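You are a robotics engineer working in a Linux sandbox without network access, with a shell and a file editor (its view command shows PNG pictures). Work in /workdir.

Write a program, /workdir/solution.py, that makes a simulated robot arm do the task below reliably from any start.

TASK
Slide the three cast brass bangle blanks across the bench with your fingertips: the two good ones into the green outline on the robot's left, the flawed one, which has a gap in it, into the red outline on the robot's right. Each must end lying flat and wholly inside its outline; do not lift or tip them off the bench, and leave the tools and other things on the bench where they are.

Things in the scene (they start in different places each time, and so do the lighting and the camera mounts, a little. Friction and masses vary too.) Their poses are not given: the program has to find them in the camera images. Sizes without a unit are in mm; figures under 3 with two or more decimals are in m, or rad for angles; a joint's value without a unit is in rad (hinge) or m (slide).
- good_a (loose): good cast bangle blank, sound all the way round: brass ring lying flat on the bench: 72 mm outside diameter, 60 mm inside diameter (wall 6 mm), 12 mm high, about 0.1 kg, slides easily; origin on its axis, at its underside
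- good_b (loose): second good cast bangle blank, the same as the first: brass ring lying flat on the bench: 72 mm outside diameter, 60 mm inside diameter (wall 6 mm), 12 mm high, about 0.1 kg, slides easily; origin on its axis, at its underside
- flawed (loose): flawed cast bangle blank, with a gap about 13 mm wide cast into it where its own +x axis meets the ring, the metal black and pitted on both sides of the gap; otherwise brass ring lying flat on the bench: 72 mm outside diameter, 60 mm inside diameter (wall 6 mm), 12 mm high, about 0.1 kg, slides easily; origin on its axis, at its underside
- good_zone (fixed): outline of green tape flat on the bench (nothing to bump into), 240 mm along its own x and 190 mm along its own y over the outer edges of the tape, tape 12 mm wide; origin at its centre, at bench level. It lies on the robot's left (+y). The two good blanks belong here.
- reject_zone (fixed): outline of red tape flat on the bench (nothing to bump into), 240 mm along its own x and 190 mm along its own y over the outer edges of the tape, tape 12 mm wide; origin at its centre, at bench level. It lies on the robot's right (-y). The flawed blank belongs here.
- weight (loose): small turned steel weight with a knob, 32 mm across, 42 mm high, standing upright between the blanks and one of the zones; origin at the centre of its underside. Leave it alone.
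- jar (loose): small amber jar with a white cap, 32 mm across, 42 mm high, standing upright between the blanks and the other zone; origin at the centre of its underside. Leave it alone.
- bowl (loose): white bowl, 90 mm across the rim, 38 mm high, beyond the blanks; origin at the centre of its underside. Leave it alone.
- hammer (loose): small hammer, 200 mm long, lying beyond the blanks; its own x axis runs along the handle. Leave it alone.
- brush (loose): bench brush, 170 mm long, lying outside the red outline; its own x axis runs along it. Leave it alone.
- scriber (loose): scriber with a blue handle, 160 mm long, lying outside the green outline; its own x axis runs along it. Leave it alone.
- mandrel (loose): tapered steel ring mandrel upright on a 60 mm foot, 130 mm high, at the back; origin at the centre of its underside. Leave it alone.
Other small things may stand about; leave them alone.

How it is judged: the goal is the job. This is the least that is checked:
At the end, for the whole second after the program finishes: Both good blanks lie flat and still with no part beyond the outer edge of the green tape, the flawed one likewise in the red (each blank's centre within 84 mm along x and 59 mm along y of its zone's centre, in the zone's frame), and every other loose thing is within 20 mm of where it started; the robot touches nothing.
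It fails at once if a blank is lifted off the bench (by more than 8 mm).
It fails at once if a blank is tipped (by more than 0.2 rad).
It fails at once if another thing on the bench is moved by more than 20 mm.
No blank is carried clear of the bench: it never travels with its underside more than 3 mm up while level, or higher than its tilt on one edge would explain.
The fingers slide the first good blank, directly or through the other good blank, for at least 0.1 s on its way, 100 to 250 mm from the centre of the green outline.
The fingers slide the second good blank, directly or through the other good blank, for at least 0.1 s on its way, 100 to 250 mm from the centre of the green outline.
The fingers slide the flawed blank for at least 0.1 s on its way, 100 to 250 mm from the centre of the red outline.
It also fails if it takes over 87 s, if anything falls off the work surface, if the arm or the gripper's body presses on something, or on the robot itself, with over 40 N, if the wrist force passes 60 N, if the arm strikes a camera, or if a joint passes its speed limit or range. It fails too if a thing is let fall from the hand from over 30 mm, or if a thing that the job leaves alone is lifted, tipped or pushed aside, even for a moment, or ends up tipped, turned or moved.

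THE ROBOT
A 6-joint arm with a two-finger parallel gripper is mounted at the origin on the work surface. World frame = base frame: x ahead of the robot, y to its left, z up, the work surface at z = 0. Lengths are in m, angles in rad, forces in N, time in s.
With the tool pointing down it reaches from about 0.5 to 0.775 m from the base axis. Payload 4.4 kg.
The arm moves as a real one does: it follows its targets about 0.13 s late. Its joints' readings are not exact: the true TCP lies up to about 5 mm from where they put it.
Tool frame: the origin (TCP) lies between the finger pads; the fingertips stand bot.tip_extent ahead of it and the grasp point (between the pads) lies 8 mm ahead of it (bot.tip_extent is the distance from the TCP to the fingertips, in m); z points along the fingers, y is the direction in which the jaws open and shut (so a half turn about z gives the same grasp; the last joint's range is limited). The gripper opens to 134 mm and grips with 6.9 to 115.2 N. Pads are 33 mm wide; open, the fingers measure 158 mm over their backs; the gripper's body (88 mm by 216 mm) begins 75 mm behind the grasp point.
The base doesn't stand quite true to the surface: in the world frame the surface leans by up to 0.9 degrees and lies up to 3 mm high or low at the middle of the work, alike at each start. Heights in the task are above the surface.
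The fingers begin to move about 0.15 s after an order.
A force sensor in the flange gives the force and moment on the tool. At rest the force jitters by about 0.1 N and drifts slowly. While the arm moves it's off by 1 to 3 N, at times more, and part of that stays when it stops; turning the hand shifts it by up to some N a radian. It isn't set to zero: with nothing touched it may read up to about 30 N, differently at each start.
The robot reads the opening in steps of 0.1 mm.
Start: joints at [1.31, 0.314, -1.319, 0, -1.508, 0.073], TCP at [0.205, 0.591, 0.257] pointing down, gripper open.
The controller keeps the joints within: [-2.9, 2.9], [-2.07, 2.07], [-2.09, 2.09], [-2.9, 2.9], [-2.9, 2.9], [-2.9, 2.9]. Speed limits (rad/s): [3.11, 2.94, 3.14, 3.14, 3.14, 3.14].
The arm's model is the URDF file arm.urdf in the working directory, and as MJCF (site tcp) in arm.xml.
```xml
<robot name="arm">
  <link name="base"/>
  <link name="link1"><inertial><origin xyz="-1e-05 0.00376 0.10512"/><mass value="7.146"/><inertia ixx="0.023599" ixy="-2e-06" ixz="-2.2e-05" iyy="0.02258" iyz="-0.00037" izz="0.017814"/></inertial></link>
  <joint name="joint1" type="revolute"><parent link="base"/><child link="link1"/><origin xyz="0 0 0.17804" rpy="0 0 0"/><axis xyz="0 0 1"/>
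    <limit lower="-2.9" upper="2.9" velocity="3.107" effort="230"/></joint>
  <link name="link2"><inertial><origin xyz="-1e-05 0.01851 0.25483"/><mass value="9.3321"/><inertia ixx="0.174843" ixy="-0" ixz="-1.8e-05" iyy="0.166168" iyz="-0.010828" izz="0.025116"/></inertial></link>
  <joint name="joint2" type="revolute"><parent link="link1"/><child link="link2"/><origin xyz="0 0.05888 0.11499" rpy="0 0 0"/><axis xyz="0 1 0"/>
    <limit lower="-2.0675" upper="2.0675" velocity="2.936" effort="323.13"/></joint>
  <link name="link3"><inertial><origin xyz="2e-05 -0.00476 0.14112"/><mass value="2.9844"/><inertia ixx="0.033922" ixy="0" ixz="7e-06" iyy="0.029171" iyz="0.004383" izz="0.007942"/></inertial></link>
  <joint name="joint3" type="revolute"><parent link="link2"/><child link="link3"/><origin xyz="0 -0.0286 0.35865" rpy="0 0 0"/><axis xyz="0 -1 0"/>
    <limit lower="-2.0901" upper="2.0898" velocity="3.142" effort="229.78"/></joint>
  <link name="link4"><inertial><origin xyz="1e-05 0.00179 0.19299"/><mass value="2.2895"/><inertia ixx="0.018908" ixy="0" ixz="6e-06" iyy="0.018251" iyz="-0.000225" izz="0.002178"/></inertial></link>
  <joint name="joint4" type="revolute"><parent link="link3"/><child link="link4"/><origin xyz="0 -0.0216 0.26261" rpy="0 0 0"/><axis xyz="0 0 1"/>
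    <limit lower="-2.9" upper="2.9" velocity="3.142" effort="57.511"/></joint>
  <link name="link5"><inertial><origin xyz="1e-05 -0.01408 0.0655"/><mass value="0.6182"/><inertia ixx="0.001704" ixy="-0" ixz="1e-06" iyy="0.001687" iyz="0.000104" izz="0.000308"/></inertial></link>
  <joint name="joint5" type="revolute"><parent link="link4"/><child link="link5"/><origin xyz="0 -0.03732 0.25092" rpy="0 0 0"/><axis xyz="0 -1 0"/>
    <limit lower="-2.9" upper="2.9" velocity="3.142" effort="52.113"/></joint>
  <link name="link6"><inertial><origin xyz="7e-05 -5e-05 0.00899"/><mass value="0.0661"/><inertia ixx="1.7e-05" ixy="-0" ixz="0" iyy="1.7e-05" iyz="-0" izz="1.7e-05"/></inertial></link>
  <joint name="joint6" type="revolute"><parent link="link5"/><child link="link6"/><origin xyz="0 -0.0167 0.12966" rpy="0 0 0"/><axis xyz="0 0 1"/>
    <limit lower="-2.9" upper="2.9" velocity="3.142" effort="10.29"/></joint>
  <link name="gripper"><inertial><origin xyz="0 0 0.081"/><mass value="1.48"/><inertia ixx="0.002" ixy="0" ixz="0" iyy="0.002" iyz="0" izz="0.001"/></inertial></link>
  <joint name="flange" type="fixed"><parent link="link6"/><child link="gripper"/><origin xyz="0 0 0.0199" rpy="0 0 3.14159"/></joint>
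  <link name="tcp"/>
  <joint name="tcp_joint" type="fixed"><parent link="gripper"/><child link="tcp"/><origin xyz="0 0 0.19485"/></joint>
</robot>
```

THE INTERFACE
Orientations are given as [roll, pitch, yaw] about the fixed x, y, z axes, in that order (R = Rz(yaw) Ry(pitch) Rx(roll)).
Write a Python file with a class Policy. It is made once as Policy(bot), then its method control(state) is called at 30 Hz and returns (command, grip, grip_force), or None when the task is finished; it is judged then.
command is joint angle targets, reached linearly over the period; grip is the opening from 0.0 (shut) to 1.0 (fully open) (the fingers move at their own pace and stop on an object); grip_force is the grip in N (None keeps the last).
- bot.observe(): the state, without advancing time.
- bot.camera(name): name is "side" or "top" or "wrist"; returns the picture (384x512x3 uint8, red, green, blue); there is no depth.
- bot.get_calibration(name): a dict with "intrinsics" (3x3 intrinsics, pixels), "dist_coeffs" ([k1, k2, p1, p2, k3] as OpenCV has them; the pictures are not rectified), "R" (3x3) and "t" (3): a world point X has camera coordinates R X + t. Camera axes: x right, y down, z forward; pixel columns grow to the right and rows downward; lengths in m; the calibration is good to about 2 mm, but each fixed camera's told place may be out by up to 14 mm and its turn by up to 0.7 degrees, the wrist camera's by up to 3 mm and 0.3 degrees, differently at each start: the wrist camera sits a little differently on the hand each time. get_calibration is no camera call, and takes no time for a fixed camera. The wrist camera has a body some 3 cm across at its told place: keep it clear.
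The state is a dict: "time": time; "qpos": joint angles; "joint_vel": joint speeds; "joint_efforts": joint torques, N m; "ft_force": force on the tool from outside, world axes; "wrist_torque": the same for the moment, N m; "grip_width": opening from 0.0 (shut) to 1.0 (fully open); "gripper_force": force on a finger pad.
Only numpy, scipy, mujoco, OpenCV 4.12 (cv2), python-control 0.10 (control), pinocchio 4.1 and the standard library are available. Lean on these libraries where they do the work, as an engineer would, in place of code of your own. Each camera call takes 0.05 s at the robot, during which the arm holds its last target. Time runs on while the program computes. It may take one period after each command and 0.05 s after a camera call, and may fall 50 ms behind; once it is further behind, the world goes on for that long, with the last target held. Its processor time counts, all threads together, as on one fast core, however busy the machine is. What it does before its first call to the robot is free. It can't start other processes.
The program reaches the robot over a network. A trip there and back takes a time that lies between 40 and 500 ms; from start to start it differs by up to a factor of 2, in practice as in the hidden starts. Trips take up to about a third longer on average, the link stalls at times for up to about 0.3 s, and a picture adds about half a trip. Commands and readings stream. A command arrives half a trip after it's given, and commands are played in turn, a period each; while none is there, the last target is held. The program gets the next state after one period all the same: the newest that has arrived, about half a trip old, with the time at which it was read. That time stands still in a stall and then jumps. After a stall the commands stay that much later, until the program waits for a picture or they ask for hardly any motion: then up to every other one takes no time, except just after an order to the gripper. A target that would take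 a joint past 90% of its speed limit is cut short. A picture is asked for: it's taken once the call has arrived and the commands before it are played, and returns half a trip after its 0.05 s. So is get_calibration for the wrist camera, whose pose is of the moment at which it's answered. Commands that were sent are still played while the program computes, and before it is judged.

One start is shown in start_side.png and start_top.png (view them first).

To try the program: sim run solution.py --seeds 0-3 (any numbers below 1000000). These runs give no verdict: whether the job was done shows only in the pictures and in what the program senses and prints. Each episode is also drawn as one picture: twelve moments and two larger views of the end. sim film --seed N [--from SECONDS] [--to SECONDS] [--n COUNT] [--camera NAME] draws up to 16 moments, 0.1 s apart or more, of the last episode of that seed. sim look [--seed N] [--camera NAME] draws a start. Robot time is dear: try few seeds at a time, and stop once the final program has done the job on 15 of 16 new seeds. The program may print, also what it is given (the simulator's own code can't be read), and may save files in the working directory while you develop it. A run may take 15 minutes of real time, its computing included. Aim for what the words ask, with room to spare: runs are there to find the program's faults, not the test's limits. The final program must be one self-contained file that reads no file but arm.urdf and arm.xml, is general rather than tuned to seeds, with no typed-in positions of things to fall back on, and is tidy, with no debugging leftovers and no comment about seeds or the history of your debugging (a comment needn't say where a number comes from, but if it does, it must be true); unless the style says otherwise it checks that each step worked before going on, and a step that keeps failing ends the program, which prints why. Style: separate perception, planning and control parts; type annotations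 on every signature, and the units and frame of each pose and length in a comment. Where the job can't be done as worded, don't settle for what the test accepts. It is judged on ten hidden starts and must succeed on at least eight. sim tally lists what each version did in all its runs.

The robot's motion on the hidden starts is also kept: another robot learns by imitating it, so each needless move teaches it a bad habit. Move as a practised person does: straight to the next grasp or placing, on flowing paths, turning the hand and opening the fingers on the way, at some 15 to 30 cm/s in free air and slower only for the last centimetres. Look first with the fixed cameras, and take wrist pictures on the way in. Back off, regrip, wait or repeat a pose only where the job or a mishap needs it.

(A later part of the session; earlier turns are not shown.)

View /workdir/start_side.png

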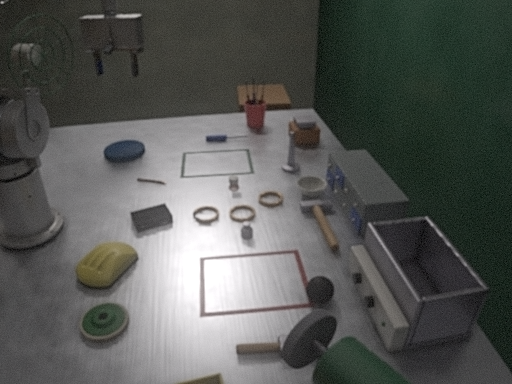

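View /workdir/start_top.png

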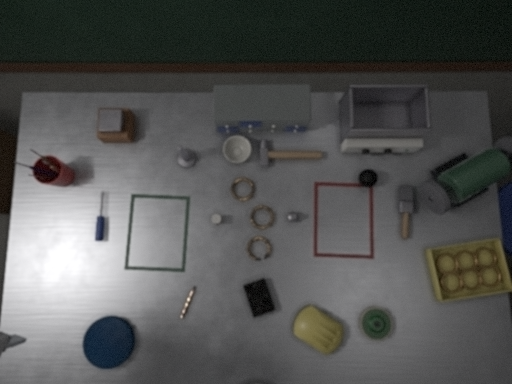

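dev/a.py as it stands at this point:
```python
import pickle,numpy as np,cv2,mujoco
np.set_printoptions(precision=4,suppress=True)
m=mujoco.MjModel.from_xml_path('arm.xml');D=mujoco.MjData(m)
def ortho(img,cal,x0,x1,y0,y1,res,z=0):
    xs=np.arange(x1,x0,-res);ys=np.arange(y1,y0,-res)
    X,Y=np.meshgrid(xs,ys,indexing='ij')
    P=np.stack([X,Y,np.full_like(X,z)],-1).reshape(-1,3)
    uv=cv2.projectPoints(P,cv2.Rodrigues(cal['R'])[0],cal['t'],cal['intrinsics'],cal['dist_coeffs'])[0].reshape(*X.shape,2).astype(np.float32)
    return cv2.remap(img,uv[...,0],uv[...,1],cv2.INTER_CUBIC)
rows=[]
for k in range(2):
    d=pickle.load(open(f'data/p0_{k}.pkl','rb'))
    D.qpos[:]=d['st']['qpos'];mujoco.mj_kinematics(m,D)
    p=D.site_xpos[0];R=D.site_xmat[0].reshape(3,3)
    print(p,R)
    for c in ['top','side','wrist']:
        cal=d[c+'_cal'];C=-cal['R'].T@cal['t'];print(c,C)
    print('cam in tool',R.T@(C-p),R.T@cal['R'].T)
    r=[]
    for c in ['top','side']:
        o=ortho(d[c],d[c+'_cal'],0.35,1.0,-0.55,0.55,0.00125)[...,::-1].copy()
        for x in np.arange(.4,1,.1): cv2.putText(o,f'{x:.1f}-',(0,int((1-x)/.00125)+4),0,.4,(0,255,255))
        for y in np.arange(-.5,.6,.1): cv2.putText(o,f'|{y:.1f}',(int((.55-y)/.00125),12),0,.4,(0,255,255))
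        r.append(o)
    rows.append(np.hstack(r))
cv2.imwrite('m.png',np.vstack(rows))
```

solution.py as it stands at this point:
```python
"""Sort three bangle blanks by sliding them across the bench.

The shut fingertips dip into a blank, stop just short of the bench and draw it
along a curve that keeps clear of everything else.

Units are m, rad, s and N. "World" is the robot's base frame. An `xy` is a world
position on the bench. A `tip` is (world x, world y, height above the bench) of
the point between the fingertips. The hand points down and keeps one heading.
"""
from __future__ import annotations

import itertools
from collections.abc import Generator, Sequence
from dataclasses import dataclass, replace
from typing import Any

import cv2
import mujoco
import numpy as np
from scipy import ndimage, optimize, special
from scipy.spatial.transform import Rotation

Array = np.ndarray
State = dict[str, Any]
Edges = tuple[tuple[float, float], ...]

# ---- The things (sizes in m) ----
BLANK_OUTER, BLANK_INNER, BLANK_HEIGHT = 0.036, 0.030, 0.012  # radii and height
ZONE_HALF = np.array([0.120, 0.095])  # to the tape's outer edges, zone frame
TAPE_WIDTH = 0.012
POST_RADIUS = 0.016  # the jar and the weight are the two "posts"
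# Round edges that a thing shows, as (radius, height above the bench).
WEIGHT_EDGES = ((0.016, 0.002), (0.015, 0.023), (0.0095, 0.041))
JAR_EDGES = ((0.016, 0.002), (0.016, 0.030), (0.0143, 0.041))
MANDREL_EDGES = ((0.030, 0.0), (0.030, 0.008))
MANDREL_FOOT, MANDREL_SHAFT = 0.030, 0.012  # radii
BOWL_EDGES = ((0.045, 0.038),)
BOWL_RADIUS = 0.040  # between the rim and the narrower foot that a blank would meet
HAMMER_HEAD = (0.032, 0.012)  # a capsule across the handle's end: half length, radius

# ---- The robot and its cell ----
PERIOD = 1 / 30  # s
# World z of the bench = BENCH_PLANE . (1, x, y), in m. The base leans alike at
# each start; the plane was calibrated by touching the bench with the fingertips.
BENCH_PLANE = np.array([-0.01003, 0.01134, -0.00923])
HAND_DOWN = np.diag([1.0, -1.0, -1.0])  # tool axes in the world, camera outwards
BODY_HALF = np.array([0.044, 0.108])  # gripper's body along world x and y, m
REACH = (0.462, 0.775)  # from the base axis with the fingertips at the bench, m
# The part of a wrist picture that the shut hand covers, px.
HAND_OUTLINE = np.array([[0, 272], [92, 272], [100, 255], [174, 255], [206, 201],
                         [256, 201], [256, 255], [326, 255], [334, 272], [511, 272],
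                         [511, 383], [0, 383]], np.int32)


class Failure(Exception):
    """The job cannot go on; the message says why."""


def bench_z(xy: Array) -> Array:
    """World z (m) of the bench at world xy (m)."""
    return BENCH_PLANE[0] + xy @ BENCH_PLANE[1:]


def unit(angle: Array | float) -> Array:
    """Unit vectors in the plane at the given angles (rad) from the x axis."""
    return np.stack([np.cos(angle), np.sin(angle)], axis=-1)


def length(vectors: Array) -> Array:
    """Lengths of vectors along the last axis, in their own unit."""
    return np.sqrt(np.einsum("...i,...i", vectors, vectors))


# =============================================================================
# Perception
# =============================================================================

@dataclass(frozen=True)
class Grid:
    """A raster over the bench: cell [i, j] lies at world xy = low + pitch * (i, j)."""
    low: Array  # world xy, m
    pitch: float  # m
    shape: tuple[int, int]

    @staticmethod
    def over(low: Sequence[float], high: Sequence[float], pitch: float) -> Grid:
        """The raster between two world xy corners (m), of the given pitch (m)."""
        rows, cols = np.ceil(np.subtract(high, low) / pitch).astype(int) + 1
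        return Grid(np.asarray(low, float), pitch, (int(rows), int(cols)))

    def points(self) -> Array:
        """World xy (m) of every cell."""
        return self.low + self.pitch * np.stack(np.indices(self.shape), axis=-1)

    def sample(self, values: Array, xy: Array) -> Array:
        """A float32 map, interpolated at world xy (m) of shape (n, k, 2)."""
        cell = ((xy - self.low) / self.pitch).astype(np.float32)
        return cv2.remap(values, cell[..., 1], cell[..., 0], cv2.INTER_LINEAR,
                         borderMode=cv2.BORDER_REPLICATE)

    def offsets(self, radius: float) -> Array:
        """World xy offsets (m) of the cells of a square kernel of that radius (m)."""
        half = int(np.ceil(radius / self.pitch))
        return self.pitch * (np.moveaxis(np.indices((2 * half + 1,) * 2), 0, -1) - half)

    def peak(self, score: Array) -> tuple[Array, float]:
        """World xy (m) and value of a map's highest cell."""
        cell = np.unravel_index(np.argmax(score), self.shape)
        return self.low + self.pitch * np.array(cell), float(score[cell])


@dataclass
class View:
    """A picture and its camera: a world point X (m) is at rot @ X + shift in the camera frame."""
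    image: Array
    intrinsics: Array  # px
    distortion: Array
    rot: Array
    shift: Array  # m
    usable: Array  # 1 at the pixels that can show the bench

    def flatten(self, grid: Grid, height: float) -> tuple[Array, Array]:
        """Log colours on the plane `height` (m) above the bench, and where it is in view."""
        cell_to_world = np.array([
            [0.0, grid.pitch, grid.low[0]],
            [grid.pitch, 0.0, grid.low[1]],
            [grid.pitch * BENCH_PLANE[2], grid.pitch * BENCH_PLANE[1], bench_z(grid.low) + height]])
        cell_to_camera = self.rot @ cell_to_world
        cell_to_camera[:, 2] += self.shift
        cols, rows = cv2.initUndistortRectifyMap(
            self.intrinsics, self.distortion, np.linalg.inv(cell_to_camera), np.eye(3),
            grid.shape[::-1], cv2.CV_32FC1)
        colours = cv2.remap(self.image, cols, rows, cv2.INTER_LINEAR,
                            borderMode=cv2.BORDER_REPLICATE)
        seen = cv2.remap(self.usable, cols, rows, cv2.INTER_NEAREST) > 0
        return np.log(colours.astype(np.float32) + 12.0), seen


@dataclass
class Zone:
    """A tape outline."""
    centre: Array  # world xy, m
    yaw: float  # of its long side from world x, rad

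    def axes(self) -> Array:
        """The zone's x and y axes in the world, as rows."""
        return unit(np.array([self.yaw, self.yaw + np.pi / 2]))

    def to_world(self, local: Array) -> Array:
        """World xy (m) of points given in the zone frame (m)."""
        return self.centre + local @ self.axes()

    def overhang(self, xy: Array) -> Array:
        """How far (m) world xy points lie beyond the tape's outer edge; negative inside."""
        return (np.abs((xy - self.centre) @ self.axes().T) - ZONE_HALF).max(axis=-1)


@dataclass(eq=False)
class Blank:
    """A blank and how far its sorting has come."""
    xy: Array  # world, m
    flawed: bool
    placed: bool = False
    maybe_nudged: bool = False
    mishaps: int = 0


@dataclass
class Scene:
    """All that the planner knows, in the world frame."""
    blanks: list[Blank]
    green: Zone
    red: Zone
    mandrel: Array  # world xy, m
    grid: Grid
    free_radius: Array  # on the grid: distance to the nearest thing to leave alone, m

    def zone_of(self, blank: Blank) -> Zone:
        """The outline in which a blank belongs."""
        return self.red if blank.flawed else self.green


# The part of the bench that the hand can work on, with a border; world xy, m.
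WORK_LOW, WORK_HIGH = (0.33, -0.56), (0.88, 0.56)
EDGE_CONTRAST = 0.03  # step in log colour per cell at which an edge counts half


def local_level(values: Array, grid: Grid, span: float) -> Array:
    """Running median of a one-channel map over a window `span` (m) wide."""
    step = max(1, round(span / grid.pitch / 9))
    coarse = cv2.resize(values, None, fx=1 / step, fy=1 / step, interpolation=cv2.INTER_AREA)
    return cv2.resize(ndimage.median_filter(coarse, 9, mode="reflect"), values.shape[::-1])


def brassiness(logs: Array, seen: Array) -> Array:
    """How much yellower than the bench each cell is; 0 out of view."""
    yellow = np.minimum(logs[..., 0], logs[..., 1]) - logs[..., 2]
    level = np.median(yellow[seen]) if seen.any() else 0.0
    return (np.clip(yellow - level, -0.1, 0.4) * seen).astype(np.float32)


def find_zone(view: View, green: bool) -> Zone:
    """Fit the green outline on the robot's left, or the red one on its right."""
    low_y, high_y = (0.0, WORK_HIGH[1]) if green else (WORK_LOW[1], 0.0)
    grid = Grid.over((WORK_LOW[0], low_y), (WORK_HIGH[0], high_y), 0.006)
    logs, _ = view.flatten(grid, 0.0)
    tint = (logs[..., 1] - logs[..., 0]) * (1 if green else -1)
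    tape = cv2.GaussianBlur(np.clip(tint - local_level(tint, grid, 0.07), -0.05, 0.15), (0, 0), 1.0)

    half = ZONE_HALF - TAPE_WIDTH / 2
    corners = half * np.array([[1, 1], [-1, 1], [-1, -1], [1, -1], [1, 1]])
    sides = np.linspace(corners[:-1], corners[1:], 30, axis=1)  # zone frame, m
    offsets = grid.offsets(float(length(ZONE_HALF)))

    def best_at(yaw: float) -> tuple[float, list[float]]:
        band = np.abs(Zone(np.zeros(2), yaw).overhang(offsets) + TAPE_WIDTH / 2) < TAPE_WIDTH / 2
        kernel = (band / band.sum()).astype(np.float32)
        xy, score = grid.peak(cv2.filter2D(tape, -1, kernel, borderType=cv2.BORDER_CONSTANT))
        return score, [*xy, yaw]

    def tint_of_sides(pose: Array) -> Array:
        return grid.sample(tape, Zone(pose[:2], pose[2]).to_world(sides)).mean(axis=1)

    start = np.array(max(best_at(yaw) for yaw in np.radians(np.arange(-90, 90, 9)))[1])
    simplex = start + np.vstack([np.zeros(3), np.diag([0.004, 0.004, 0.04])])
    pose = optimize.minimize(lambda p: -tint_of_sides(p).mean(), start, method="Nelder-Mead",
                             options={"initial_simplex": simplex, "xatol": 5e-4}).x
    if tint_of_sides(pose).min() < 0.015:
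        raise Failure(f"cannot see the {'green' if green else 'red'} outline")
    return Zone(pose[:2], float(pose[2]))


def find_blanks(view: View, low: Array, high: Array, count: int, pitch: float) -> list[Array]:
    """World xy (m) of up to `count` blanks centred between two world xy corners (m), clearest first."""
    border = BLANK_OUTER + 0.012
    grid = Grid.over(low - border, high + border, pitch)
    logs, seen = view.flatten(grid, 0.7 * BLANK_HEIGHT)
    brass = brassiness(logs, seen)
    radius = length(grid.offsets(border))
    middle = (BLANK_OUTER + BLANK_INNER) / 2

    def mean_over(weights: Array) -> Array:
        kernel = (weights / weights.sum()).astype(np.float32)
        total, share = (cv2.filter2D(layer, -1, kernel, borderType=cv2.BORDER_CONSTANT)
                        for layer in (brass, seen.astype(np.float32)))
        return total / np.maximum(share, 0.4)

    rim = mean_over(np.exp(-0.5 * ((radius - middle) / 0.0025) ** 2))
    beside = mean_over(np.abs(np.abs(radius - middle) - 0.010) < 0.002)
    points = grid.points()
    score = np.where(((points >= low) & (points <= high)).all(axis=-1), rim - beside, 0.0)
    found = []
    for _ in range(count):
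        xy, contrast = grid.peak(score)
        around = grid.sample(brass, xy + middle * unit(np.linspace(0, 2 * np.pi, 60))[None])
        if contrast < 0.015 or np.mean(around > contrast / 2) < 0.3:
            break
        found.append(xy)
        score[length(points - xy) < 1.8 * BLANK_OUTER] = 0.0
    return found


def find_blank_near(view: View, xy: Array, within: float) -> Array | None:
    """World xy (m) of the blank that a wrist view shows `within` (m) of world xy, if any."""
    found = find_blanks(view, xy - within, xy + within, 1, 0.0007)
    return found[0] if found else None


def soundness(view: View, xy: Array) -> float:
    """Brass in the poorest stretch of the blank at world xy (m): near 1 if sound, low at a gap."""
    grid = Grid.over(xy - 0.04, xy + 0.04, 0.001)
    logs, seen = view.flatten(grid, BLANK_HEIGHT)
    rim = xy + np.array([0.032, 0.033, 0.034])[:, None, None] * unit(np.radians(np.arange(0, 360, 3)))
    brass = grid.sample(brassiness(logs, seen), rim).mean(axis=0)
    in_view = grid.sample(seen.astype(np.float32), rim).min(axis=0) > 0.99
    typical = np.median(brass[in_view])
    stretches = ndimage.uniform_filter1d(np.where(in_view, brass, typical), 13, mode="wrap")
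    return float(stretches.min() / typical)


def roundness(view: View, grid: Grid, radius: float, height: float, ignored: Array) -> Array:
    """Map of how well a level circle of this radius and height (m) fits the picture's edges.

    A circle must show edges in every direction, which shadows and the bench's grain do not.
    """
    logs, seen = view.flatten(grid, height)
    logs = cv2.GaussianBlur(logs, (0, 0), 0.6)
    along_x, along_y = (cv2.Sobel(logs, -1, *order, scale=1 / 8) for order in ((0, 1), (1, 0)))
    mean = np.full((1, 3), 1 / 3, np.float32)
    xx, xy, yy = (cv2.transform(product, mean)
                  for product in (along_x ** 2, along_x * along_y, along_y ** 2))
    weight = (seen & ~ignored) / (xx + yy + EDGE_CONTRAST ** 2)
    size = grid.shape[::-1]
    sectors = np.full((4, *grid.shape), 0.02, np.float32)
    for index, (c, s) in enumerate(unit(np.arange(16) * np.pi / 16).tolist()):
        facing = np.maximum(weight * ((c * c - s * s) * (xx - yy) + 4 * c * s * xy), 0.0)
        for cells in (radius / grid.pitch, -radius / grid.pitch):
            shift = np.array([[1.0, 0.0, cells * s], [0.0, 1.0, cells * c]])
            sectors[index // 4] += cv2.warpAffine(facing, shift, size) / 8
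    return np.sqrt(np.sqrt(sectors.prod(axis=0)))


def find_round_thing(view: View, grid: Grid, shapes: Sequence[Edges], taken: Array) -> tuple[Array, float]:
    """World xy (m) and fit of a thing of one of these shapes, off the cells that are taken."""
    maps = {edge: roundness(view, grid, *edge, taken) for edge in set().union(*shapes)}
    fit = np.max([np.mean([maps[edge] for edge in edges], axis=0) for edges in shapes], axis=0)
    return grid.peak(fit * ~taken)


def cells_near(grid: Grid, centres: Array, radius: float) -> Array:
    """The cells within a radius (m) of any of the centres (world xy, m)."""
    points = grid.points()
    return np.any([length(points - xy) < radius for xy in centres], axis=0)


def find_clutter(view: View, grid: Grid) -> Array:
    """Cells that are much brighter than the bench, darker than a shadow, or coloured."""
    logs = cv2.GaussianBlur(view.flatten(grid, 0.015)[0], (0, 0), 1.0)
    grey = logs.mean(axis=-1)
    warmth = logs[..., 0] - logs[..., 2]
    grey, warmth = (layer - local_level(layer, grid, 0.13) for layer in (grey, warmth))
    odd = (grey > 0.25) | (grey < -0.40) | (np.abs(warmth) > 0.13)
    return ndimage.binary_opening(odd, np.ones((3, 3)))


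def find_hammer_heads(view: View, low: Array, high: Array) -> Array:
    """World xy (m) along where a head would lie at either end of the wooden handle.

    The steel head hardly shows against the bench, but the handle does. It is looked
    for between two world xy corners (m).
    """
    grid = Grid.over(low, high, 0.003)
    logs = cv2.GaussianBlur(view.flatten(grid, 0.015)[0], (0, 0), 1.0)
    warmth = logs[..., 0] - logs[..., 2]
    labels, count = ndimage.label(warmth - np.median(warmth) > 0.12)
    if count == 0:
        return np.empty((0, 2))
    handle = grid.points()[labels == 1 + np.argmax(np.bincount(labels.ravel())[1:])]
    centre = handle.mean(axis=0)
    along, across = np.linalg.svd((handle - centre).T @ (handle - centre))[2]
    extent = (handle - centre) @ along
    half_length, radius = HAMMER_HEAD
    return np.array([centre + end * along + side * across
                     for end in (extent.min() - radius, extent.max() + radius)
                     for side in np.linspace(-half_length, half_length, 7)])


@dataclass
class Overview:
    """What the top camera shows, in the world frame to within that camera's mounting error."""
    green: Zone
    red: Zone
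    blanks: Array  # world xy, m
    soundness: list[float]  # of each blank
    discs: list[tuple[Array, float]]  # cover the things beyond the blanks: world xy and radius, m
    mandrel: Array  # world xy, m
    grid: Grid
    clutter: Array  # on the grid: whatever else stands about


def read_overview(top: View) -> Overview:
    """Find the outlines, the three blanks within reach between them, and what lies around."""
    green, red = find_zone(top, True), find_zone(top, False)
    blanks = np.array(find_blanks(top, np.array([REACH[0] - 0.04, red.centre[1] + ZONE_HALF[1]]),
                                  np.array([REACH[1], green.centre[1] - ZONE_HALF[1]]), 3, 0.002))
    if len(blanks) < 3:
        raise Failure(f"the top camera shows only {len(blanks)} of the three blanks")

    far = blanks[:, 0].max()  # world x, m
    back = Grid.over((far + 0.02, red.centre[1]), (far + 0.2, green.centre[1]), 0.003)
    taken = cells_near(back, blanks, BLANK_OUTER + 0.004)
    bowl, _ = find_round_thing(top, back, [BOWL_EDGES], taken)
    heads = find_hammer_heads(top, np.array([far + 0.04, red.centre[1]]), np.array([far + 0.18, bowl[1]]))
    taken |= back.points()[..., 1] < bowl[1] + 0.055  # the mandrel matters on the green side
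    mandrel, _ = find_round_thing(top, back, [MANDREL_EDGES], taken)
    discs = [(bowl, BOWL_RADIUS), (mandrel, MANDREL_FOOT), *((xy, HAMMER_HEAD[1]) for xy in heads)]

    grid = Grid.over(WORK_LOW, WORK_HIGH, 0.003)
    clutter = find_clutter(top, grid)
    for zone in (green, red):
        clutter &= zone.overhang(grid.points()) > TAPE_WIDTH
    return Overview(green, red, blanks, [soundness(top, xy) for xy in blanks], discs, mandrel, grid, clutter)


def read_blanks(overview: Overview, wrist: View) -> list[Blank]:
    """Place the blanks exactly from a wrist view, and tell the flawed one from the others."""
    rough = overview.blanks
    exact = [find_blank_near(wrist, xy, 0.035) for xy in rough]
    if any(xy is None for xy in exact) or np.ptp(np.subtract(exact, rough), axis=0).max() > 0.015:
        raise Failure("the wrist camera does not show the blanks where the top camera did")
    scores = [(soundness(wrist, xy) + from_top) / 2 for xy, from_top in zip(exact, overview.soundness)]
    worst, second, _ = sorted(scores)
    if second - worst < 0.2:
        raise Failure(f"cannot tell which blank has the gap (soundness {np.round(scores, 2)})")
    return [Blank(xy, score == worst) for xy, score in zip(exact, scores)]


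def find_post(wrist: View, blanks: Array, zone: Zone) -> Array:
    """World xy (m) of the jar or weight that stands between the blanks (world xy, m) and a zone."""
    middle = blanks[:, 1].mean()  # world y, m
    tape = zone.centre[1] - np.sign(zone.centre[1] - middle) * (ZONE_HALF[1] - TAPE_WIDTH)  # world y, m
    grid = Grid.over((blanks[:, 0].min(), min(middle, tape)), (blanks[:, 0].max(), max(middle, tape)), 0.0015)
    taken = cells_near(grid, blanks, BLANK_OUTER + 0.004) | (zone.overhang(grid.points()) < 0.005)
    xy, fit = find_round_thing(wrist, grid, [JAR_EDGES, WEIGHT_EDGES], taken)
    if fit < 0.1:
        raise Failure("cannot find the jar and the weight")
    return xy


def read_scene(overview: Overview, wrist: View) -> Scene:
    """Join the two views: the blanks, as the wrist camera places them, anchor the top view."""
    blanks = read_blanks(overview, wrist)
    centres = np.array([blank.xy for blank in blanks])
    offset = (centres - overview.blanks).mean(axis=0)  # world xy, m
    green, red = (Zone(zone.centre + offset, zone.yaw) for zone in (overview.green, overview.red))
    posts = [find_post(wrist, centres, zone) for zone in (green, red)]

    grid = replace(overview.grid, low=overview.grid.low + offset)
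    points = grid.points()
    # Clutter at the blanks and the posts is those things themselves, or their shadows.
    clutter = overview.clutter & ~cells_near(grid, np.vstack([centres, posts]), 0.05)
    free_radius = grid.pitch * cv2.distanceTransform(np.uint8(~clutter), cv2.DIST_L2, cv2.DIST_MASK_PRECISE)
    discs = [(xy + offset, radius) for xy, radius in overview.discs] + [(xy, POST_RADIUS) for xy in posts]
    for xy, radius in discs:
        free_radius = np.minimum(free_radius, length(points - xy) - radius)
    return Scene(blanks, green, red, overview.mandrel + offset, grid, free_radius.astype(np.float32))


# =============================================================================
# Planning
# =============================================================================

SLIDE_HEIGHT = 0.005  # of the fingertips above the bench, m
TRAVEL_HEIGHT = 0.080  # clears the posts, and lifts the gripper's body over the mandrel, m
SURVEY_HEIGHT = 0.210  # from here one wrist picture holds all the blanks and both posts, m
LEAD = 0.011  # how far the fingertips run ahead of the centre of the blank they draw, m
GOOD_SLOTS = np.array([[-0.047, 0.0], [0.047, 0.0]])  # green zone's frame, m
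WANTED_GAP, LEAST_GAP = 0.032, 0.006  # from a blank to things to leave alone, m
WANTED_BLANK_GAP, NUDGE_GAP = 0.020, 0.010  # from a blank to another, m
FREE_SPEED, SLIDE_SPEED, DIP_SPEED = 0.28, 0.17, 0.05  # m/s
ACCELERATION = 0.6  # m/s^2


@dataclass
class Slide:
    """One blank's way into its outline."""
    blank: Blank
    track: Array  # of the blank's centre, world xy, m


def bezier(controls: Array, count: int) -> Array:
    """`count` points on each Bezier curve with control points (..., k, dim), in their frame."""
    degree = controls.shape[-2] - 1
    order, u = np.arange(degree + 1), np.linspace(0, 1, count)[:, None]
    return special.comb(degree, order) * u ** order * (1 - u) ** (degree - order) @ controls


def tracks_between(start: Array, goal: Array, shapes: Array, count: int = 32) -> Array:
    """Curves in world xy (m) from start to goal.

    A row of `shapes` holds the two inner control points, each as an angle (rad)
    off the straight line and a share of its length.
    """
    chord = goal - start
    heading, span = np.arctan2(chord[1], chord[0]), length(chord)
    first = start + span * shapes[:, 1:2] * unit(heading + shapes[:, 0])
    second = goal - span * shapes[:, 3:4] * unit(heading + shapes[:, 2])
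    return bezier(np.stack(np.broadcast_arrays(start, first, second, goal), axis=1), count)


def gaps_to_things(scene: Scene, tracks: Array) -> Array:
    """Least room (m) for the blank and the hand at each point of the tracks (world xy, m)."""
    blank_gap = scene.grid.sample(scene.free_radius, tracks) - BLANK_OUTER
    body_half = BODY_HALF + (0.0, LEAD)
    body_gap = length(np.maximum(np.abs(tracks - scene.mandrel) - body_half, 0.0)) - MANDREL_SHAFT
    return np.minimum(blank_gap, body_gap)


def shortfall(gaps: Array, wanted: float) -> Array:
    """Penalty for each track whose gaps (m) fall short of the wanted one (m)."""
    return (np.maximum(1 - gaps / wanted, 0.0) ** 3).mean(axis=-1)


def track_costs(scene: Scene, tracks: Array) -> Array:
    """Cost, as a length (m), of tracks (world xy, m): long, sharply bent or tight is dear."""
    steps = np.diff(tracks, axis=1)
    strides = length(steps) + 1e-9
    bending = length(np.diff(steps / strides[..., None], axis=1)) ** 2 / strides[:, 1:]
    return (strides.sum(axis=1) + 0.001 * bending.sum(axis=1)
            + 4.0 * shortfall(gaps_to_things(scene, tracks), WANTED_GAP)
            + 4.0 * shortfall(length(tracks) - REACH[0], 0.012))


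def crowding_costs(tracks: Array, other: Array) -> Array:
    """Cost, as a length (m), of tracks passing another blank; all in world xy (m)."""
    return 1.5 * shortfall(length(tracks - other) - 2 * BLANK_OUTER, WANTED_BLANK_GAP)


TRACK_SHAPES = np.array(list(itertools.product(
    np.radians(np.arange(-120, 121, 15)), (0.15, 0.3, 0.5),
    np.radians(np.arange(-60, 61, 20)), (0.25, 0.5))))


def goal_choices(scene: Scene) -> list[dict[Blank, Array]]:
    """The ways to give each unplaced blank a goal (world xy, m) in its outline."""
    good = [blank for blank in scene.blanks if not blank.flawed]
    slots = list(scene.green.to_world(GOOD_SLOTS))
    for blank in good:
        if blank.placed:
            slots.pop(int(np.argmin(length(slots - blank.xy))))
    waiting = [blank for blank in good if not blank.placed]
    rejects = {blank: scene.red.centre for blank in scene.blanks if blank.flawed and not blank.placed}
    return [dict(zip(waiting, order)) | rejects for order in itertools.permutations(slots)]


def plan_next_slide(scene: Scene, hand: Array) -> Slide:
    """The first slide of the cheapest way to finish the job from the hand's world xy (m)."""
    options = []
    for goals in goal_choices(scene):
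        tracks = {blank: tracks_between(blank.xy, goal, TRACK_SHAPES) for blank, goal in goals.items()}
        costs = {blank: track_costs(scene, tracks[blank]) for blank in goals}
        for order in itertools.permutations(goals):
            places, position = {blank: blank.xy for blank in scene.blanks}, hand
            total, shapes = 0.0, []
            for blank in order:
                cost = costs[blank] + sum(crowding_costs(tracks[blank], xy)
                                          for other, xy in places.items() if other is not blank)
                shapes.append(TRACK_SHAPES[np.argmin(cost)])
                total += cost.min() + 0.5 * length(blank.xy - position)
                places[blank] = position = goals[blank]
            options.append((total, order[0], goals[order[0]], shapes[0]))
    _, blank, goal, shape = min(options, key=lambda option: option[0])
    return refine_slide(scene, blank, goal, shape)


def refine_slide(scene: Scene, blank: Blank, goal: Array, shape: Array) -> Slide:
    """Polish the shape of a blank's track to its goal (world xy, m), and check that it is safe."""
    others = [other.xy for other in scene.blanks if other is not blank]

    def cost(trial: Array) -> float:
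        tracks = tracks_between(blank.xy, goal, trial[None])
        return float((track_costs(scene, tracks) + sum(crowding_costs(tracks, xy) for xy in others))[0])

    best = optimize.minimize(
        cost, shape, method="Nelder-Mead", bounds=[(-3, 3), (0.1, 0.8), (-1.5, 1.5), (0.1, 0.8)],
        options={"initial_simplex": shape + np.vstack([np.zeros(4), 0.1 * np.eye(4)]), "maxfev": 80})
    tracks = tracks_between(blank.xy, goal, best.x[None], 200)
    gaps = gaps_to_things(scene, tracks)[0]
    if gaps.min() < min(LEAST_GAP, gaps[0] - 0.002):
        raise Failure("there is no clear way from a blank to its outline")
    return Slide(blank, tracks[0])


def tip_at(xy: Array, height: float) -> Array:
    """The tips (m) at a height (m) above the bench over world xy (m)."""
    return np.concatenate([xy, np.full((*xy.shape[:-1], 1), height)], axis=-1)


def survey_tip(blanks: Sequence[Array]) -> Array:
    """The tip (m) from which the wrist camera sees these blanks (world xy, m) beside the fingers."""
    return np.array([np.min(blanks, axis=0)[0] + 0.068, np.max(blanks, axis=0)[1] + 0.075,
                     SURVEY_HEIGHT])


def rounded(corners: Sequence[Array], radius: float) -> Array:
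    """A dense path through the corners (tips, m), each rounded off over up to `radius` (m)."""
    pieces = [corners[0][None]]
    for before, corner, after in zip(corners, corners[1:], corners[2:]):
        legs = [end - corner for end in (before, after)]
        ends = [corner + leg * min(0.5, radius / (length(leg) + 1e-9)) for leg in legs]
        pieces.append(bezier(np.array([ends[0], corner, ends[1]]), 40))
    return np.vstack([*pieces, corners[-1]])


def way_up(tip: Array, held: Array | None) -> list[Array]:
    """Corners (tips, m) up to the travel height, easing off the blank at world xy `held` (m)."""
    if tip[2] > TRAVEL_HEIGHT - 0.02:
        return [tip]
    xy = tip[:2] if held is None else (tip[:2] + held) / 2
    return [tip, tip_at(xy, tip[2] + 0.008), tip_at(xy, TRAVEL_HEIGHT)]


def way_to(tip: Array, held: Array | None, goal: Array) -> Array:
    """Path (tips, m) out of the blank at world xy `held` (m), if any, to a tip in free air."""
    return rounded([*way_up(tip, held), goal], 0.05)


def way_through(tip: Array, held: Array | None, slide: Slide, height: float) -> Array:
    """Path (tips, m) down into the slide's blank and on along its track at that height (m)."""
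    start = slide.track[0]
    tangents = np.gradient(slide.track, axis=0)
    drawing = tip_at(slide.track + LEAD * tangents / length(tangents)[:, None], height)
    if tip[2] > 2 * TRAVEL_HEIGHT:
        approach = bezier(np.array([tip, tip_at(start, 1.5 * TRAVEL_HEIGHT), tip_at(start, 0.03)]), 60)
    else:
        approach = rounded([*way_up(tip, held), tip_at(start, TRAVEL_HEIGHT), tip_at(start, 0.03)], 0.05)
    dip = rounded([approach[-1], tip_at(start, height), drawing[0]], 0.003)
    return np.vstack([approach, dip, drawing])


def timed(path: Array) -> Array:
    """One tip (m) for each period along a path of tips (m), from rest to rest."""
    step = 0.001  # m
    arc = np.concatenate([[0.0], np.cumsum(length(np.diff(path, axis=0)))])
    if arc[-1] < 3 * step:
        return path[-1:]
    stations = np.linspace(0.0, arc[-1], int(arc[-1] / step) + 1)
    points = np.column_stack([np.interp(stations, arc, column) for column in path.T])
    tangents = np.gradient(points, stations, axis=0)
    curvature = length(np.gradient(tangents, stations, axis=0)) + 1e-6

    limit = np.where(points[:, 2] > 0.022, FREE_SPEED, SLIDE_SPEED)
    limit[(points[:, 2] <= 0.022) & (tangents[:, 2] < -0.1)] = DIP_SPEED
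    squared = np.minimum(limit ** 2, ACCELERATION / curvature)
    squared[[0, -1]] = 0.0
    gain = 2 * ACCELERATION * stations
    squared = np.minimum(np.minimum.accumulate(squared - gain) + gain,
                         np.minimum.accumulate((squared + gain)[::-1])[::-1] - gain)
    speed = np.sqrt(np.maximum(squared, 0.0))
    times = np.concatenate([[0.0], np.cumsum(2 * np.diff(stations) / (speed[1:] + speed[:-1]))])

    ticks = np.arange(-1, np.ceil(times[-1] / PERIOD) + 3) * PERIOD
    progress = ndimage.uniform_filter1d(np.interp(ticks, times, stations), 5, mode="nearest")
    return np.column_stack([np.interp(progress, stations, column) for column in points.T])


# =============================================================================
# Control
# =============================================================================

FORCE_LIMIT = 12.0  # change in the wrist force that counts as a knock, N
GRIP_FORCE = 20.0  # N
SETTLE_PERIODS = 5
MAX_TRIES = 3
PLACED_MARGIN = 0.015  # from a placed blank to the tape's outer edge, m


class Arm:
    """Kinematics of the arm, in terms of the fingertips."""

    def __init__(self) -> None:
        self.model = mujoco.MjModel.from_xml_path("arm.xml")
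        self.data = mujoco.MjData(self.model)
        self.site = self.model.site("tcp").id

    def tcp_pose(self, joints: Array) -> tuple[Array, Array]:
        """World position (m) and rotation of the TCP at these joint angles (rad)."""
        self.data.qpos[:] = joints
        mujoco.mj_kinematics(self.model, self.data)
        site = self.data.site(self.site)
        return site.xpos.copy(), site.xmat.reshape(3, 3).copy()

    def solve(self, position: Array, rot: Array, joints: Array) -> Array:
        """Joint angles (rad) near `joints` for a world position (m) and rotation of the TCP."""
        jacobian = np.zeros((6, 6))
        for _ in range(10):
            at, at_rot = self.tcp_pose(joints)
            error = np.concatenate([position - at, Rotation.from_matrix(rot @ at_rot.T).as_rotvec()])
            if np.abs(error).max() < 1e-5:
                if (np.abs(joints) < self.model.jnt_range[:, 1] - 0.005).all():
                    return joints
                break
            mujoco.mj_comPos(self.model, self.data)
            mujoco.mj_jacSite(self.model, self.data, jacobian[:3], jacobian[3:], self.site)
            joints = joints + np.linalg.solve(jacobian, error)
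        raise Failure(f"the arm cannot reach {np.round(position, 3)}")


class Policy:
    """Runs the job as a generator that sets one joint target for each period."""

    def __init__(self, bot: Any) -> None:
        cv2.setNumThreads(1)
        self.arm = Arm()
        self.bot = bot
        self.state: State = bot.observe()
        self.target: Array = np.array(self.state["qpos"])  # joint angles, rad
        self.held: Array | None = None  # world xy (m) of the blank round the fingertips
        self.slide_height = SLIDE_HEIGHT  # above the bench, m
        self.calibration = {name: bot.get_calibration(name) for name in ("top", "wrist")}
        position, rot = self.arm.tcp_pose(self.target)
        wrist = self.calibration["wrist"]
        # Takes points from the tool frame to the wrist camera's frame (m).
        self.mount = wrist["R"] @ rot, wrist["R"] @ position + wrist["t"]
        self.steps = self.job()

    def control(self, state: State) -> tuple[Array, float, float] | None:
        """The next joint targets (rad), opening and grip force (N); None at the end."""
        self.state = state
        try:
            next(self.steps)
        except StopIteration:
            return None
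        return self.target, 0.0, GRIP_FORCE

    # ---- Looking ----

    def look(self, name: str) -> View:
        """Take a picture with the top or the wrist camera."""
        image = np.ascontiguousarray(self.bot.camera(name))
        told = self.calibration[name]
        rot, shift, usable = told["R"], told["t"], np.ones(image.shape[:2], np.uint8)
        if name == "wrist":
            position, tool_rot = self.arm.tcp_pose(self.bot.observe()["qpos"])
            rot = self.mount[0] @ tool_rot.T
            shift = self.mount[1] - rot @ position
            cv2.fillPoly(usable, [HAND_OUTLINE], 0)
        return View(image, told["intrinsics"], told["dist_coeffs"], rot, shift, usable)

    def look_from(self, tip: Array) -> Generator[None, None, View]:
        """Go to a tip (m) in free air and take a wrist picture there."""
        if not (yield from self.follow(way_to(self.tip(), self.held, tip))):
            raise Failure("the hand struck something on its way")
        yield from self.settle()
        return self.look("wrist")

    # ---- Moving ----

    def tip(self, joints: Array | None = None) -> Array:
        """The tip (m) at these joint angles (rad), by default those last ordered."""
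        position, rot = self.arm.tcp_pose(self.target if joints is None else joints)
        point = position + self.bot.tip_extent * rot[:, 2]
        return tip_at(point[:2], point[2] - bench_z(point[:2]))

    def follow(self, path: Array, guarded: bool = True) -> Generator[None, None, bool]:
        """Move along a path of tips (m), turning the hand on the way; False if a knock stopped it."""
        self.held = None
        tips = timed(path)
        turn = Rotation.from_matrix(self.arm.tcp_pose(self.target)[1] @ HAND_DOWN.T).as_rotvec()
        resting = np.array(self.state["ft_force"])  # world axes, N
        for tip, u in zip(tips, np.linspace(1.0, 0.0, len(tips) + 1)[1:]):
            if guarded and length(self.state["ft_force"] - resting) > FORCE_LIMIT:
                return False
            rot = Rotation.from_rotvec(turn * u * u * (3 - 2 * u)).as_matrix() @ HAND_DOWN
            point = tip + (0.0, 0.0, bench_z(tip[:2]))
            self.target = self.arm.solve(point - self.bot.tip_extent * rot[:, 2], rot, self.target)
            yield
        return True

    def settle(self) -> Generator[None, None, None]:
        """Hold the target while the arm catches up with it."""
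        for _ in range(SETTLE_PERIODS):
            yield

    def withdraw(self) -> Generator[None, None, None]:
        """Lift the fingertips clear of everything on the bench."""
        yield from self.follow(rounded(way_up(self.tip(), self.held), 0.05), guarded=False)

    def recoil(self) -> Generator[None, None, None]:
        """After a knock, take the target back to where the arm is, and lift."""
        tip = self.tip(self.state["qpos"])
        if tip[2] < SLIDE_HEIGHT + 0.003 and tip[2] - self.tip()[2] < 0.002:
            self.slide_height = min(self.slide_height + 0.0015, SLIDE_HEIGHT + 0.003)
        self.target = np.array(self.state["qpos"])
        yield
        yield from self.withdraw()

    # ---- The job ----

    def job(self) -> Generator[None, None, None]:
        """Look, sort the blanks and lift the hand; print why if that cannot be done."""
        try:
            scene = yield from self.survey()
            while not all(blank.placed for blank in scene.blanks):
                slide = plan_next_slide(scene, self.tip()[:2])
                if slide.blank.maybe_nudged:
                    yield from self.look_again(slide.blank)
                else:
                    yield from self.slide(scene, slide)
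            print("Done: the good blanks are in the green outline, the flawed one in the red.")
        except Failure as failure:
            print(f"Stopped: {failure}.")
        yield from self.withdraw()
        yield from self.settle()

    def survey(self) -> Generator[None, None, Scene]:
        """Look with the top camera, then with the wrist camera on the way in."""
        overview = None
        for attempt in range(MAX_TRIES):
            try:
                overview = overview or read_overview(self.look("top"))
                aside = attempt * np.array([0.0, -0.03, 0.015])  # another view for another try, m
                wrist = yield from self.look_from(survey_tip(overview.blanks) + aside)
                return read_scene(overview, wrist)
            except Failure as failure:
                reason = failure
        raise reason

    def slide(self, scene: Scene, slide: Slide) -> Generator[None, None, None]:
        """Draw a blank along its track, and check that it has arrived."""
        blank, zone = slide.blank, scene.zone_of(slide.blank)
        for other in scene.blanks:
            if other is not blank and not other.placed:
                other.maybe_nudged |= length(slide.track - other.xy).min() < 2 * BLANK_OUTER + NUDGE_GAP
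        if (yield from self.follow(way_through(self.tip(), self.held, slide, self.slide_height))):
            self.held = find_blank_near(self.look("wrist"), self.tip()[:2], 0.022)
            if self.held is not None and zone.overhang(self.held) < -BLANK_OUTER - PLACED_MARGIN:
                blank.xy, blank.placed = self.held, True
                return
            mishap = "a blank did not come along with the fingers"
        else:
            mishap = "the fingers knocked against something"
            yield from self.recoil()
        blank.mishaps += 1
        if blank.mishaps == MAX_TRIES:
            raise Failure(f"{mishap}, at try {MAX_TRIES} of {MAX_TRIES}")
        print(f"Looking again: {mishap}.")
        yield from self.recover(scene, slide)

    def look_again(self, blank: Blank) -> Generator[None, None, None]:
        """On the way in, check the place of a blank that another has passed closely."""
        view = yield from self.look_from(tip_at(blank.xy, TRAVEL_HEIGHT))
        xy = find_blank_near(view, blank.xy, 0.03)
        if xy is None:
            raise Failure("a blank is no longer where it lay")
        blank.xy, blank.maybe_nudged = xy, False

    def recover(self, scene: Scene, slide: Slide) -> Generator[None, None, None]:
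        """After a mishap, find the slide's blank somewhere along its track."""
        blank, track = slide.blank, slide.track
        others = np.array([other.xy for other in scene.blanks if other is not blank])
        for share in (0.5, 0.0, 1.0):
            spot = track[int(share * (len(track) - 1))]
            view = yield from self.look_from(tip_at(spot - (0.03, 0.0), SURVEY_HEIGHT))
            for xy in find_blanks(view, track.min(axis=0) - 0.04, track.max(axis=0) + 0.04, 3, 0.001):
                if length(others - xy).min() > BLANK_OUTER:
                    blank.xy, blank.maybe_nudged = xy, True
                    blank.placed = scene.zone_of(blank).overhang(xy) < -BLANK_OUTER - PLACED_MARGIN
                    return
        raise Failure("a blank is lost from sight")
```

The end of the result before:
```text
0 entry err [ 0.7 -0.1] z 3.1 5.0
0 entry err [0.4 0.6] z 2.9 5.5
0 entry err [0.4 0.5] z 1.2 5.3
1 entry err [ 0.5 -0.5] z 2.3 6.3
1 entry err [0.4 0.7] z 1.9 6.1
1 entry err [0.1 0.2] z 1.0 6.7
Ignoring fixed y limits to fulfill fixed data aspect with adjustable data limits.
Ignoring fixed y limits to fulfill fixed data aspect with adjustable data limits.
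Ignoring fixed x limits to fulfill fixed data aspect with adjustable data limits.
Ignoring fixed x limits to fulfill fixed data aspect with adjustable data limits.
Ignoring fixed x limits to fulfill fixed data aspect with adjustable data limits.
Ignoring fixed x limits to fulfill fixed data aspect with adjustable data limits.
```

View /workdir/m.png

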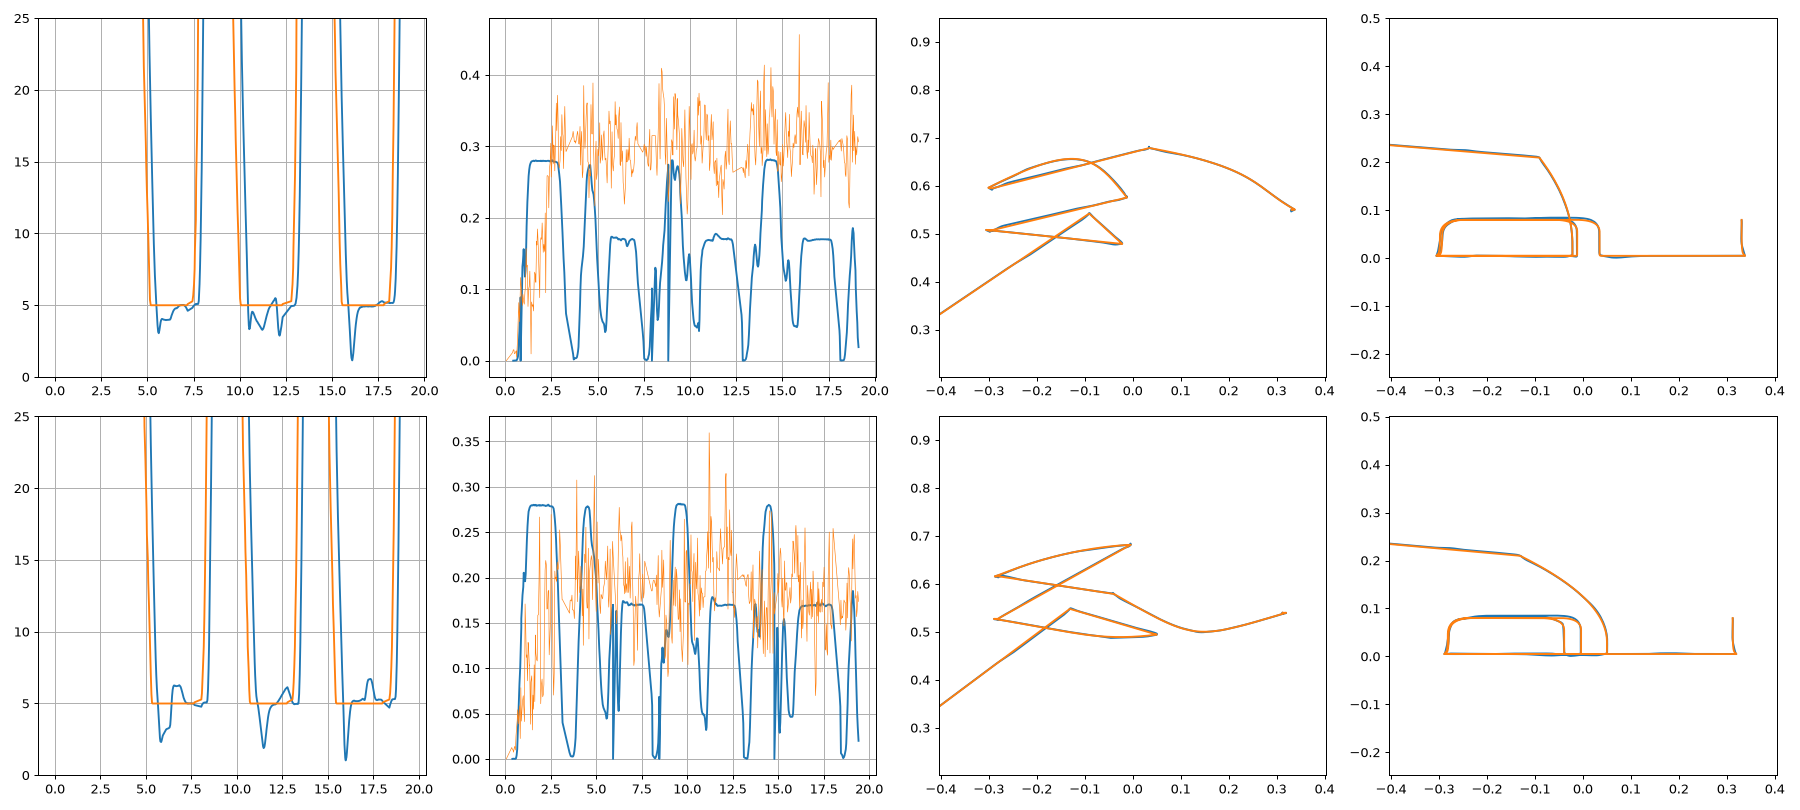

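```bash
cd /workdir; python - <<'E'
s=open('solution.py').read()
def rep(a,b):
    global s
    assert s.count(a)==1,a
    s=s.replace(a,b)
def cut(a,b,new):
    global s
    i=s.index(a);j=s.index(b,i) if b else len(s);s=s[:i]+new+s[j:]
rep("SLIDE_HEIGHT = 0.005  # of the fingertips above the bench, m","SLIDE_HEIGHT = 0.0068  # fingertips above the bench; leaves room for the arm's sag, m\nDIP_HEIGHT = 0.024  # below this the fingertips come down slowly and upright, m")
rep('''    track: Array  # of the blank's centre, world xy, m
''','''    track: Array  # of the blank's centre, world xy, m
    shape: Array  # of the track, as tracks_between takes it
''')
rep("return Slide(blank, tracks[0])","return Slide(blank, tracks[0], best.x)")
rep("key=lambda option: option[0]","key=itemgetter(0)")
rep("from typing import Any\n","from operator import itemgetter\nfrom typing import Any\n")
rep('''    start = np.array(max(best_at''','''    def misfit(pose: Array) -> float:
        return -float(tint_of_sides(pose).mean())

    # A pose is the zone's world x and y (m) and its yaw (rad).
    start = np.array(max(best_at''')
rep("lambda p: -tint_of_sides(p).mean()","misfit")
cut("def rounded(","def timed(",'''def rounded(corners: Sequence[Array], reach: float) -> Array:
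    """A dense path along the corners (tips, m), each rounded off over up to `reach` (m) either side."""
    pieces = [corners[0][None]]
    for index in range(1, len(corners) - 1):
        corner, ends = corners[index], []
        for neighbour in (index - 1, index + 1):
            leg = corners[neighbour] - corner
            share = 1.0 if neighbour in (0, len(corners) - 1) else 0.5
            ends.append(corner + leg * min(share, reach / (length(leg) + 1e-9)))
        pieces.append(bezier(np.array([ends[0], corner, ends[1]]), 80))
    return np.vstack([*pieces, corners[-1]])


def way_up(tip: Array, held: Array | None) -> list[Array]:
    """Corners (tips, m) up to the travel height, leaning off the wall of the blank at world xy `held` (m)."""
    if tip[2] > TRAVEL_HEIGHT - 0.01:
        return [tip]
    lean = 0.0 if held is None else 2 * (held - tip[:2])  # world xy, m
    return [tip, tip_at(tip[:2] + lean, TRAVEL_HEIGHT)]


def way_to(tip: Array, held: Array | None, goal: Array) -> Array:
    """Path (tips, m) out of the blank at world xy `held` (m), if any, to a tip (m) in free air."""
    return rounded([*way_up(tip, held), goal], ARC_REACH)


def way_through(tip: Array, held: Array | None, slide: Slide, height: float) -> Array:
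    """Path (tips, m) on from the blank at world xy `held` (m), if any, and through a slide at a height (m)."""
    start = slide.track[0]
    above = tip_at(start, max(TRAVEL_HEIGHT, tip[2] / 2))
    approach = rounded([*way_up(tip, held), above, tip_at(start, DIP_HEIGHT)], ARC_REACH)
    tangents = np.gradient(slide.track, axis=0)
    drawing = tip_at(slide.track + LEAD * tangents / length(tangents)[:, None], height)
    dip = rounded([approach[-1], tip_at(start, height), drawing[0]], 0.003)
    return np.vstack([approach, dip, drawing])


''')
rep("LEAD = 0.011","ARC_REACH = 0.090  # over which a corner in free air is rounded off, m\nLEAD = 0.011")
rep('''    limit = np.where(points[:, 2] > 0.022, FREE_SPEED, SLIDE_SPEED)
    limit[(points[:, 2] <= 0.022) & (tangents[:, 2] < -0.1)] = DIP_SPEED
''','''    low = points[:, 2] < DIP_HEIGHT
    limit = np.where(low, np.where(tangents[:, 2] < -0.1, DIP_SPEED, SLIDE_SPEED), FREE_SPEED)
''')
rep("FORCE_LIMIT = 12.0  # change in the wrist force that counts as a knock, N","FORCE_LIMIT = 10.0  # sudden change in the wrist force that counts as a knock, N\nFORCE_MEMORY = 0.8  # slower changes than this are the sensor's drift, s")
rep("MAX_TRIES = 3\n","MAX_TRIES = 3\nHEIGHT_STEP = 0.001  # change of the slide height after a mishap, m\n")
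cut("        resting = np.array(","            rot = Rotation.from_rotvec",'''        usual = np.array(self.state["ft_force"])  # world axes, N
        for tip, u in zip(tips, np.linspace(1.0, 0.0, len(tips) + 1)[1:]):
            change = self.state["ft_force"] - usual
            if guarded and length(change) > FORCE_LIMIT:
                return False
            usual += change * PERIOD / FORCE_MEMORY
''')
cut("    def withdraw(","    # ---- The job",'''    def withdraw(self) -> Generator[None, None, None]:
        """Lift the fingertips clear of everything on the bench."""
        yield from self.follow(np.array(way_up(self.tip(), self.held)), guarded=False)

''')
cut("    def tip(self, joints","        point = position + self.bot",'''    def tip(self) -> Array:
        """The tip (m) last ordered."""
        position, rot = self.arm.tcp_pose(self.target)
''')
rep('''                    yield from self.look_again(slide.blank)
                else:
                    yield from self.slide(scene, slide)
''','''                    yield from self.look_again(slide.blank)
                    slide = refine_slide(scene, slide.blank, slide.track[-1], slide.shape)
                yield from self.slide(scene, slide)
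''')
rep('''            mishap = "a blank did not come along with the fingers"
''','''            mishap = "a blank did not come along with the fingers"
            self.slide_height = max(self.slide_height, SLIDE_HEIGHT - HEIGHT_STEP) - HEIGHT_STEP
''')
rep('''            yield from self.recoil()
''','''            self.slide_height = min(self.slide_height, SLIDE_HEIGHT + HEIGHT_STEP) + HEIGHT_STEP
            yield from self.withdraw()
''')
rep('''        blank, track = slide.blank, slide.track
''','''        blank, track = slide.blank, slide.track
        for other in scene.blanks:
            other.maybe_nudged = True
''')
rep('''                    blank.xy, blank.maybe_nudged = xy, True
                    blank.placed = scene.zone_of(blank).overhang(xy) < -BLANK_OUTER - PLACED_MARGIN
''','''                    blank.xy, blank.placed = xy, scene.zone_of(blank).holds(xy)
''')
rep("zone.overhang(self.held) < -BLANK_OUTER - PLACED_MARGIN","zone.holds(self.held)")
rep("PLACED_MARGIN = 0.015  # from a placed blank to the tape's outer edge, m\n","")
rep('''.max(axis=-1)


@dataclass(eq=False)''','''.max(axis=-1)

    def holds(self, xy: Array) -> bool:
        """Whether a blank centred at world xy (m) lies within the tape's inner edge."""
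        return bool(self.overhang(xy) < -BLANK_OUTER - TAPE_WIDTH)


@dataclass(eq=False)''')
rep("if fit < 0.1:","if fit < 0.25:")
open('solution.py','w').write(s)
E
cat solution.py dev/wrap_tail.py > dev/w.py; sim run dev/w.py --seeds 21,24,27,32,35,41 || true
```

```text
seed 21: ran (20.2 s, 0.21 s of it while the program computed)
  peaks (forces smoothed over 0.04 s; joint_speed as a share of its limit): {'wrist_N': 1.8, 'joint_speed': 0.2}
  printed:
    slide flawed err [-2.  7.] margin 52 gap 28 t 7.3
    slide good err [-3. -5.] margin 40 gap 29 t 12.1
    slide good err [ 1. -5.] margin 38 gap 28 t 17.1
    Done: the good blanks are in the green outline, the flawed one in the red.
    saved 3
seed 24: ran (20.03 s, 0.22 s of it while the program computed)
  peaks (forces smoothed over 0.04 s; joint_speed as a share of its limit): {'wrist_N': 1.92, 'joint_speed': 0.18}
  printed:
    slide good err [ 2. -2.] margin 38 gap 33 t 7.1
    slide flawed err [3. 6.] margin 53 gap 28 t 12.0
    slide good err [-4. -3.] margin 41 gap 25 t 16.8
    Done: the good blanks are in the green outline, the flawed one in the red.
    saved 2
seed 27: ran (20.12 s, 0.21 s of it while the program computed)
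  peaks (forces smoothed over 0.04 s; joint_speed as a share of its limit): {'wrist_N': 2.18, 'joint_speed': 0.21}
  printed:
    slide flawed err [4. 3.] margin 56 gap 29 t 7.5
    slide good err [-5. -7.] margin 42 gap 28 t 12.5
    slide good err [-0. -6.] margin 37 gap 27 t 16.8
    Done: the good blanks are in the green outline, the flawed one in the red.
    saved 4
seed 32: ran (20.61 s, 0.19 s of it while the program computed)
  peaks (forces smoothed over 0.04 s; joint_speed as a share of its limit): {'wrist_N': 1.8, 'joint_speed': 0.18}
  printed:
    slide good err [-2. -4.] margin 35 gap 53 t 7.5
    slide flawed err [3. 5.] margin 54 gap 26 t 12.5
    slide good err [-6. -6.] margin 43 gap 28 t 17.3
    Done: the good blanks are in the green outline, the flawed one in the red.
    saved 5
seed 35: ran (20.6 s, 0.2 s of it while the program computed)
  peaks (forces smoothed over 0.04 s; joint_speed as a share of its limit): {'wrist_N': 1.58, 'joint_speed': 0.18}
  printed:
    slide good err [-5. -5.] margin 43 gap 29 t 7.4
    slide good err [-2. -5.] margin 34 gap 30 t 11.6
    slide flawed err [4. 5.] margin 54 gap 28 t 17.4
    Done: the good blanks are in the green outline, the flawed one in the red.
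    saved 6
seed 41: ran (20.98 s, 0.17 s of it while the program computed)
  peaks (forces smoothed over 0.04 s; joint_speed as a share of its limit): {'wrist_N': 2.2, 'joint_speed': 0.18}
  printed:
    slide flawed err [6. 6.] margin 53 gap 29 t 7.7
    slide good err [-2. -5.] margin 40 gap 15 t 12.7
    slide good err [ 0. -4.] margin 37 gap 27 t 17.7
    Done: the good blanks are in the green outline, the flawed one in the red.
    saved 7
seed 21 drawn, picture: /workdir/pics/film_14_21.png
seed 24 drawn, picture: /workdir/pics/film_14_24.png
seed 27 drawn, picture: /workdir/pics/film_14_27.png
seed 32 drawn, picture: /workdir/pics/film_14_32.png
seed 35 drawn, picture: /workdir/pics/film_14_35.png
seed 41 drawn, picture: /workdir/pics/film_14_41.png
6 run
```

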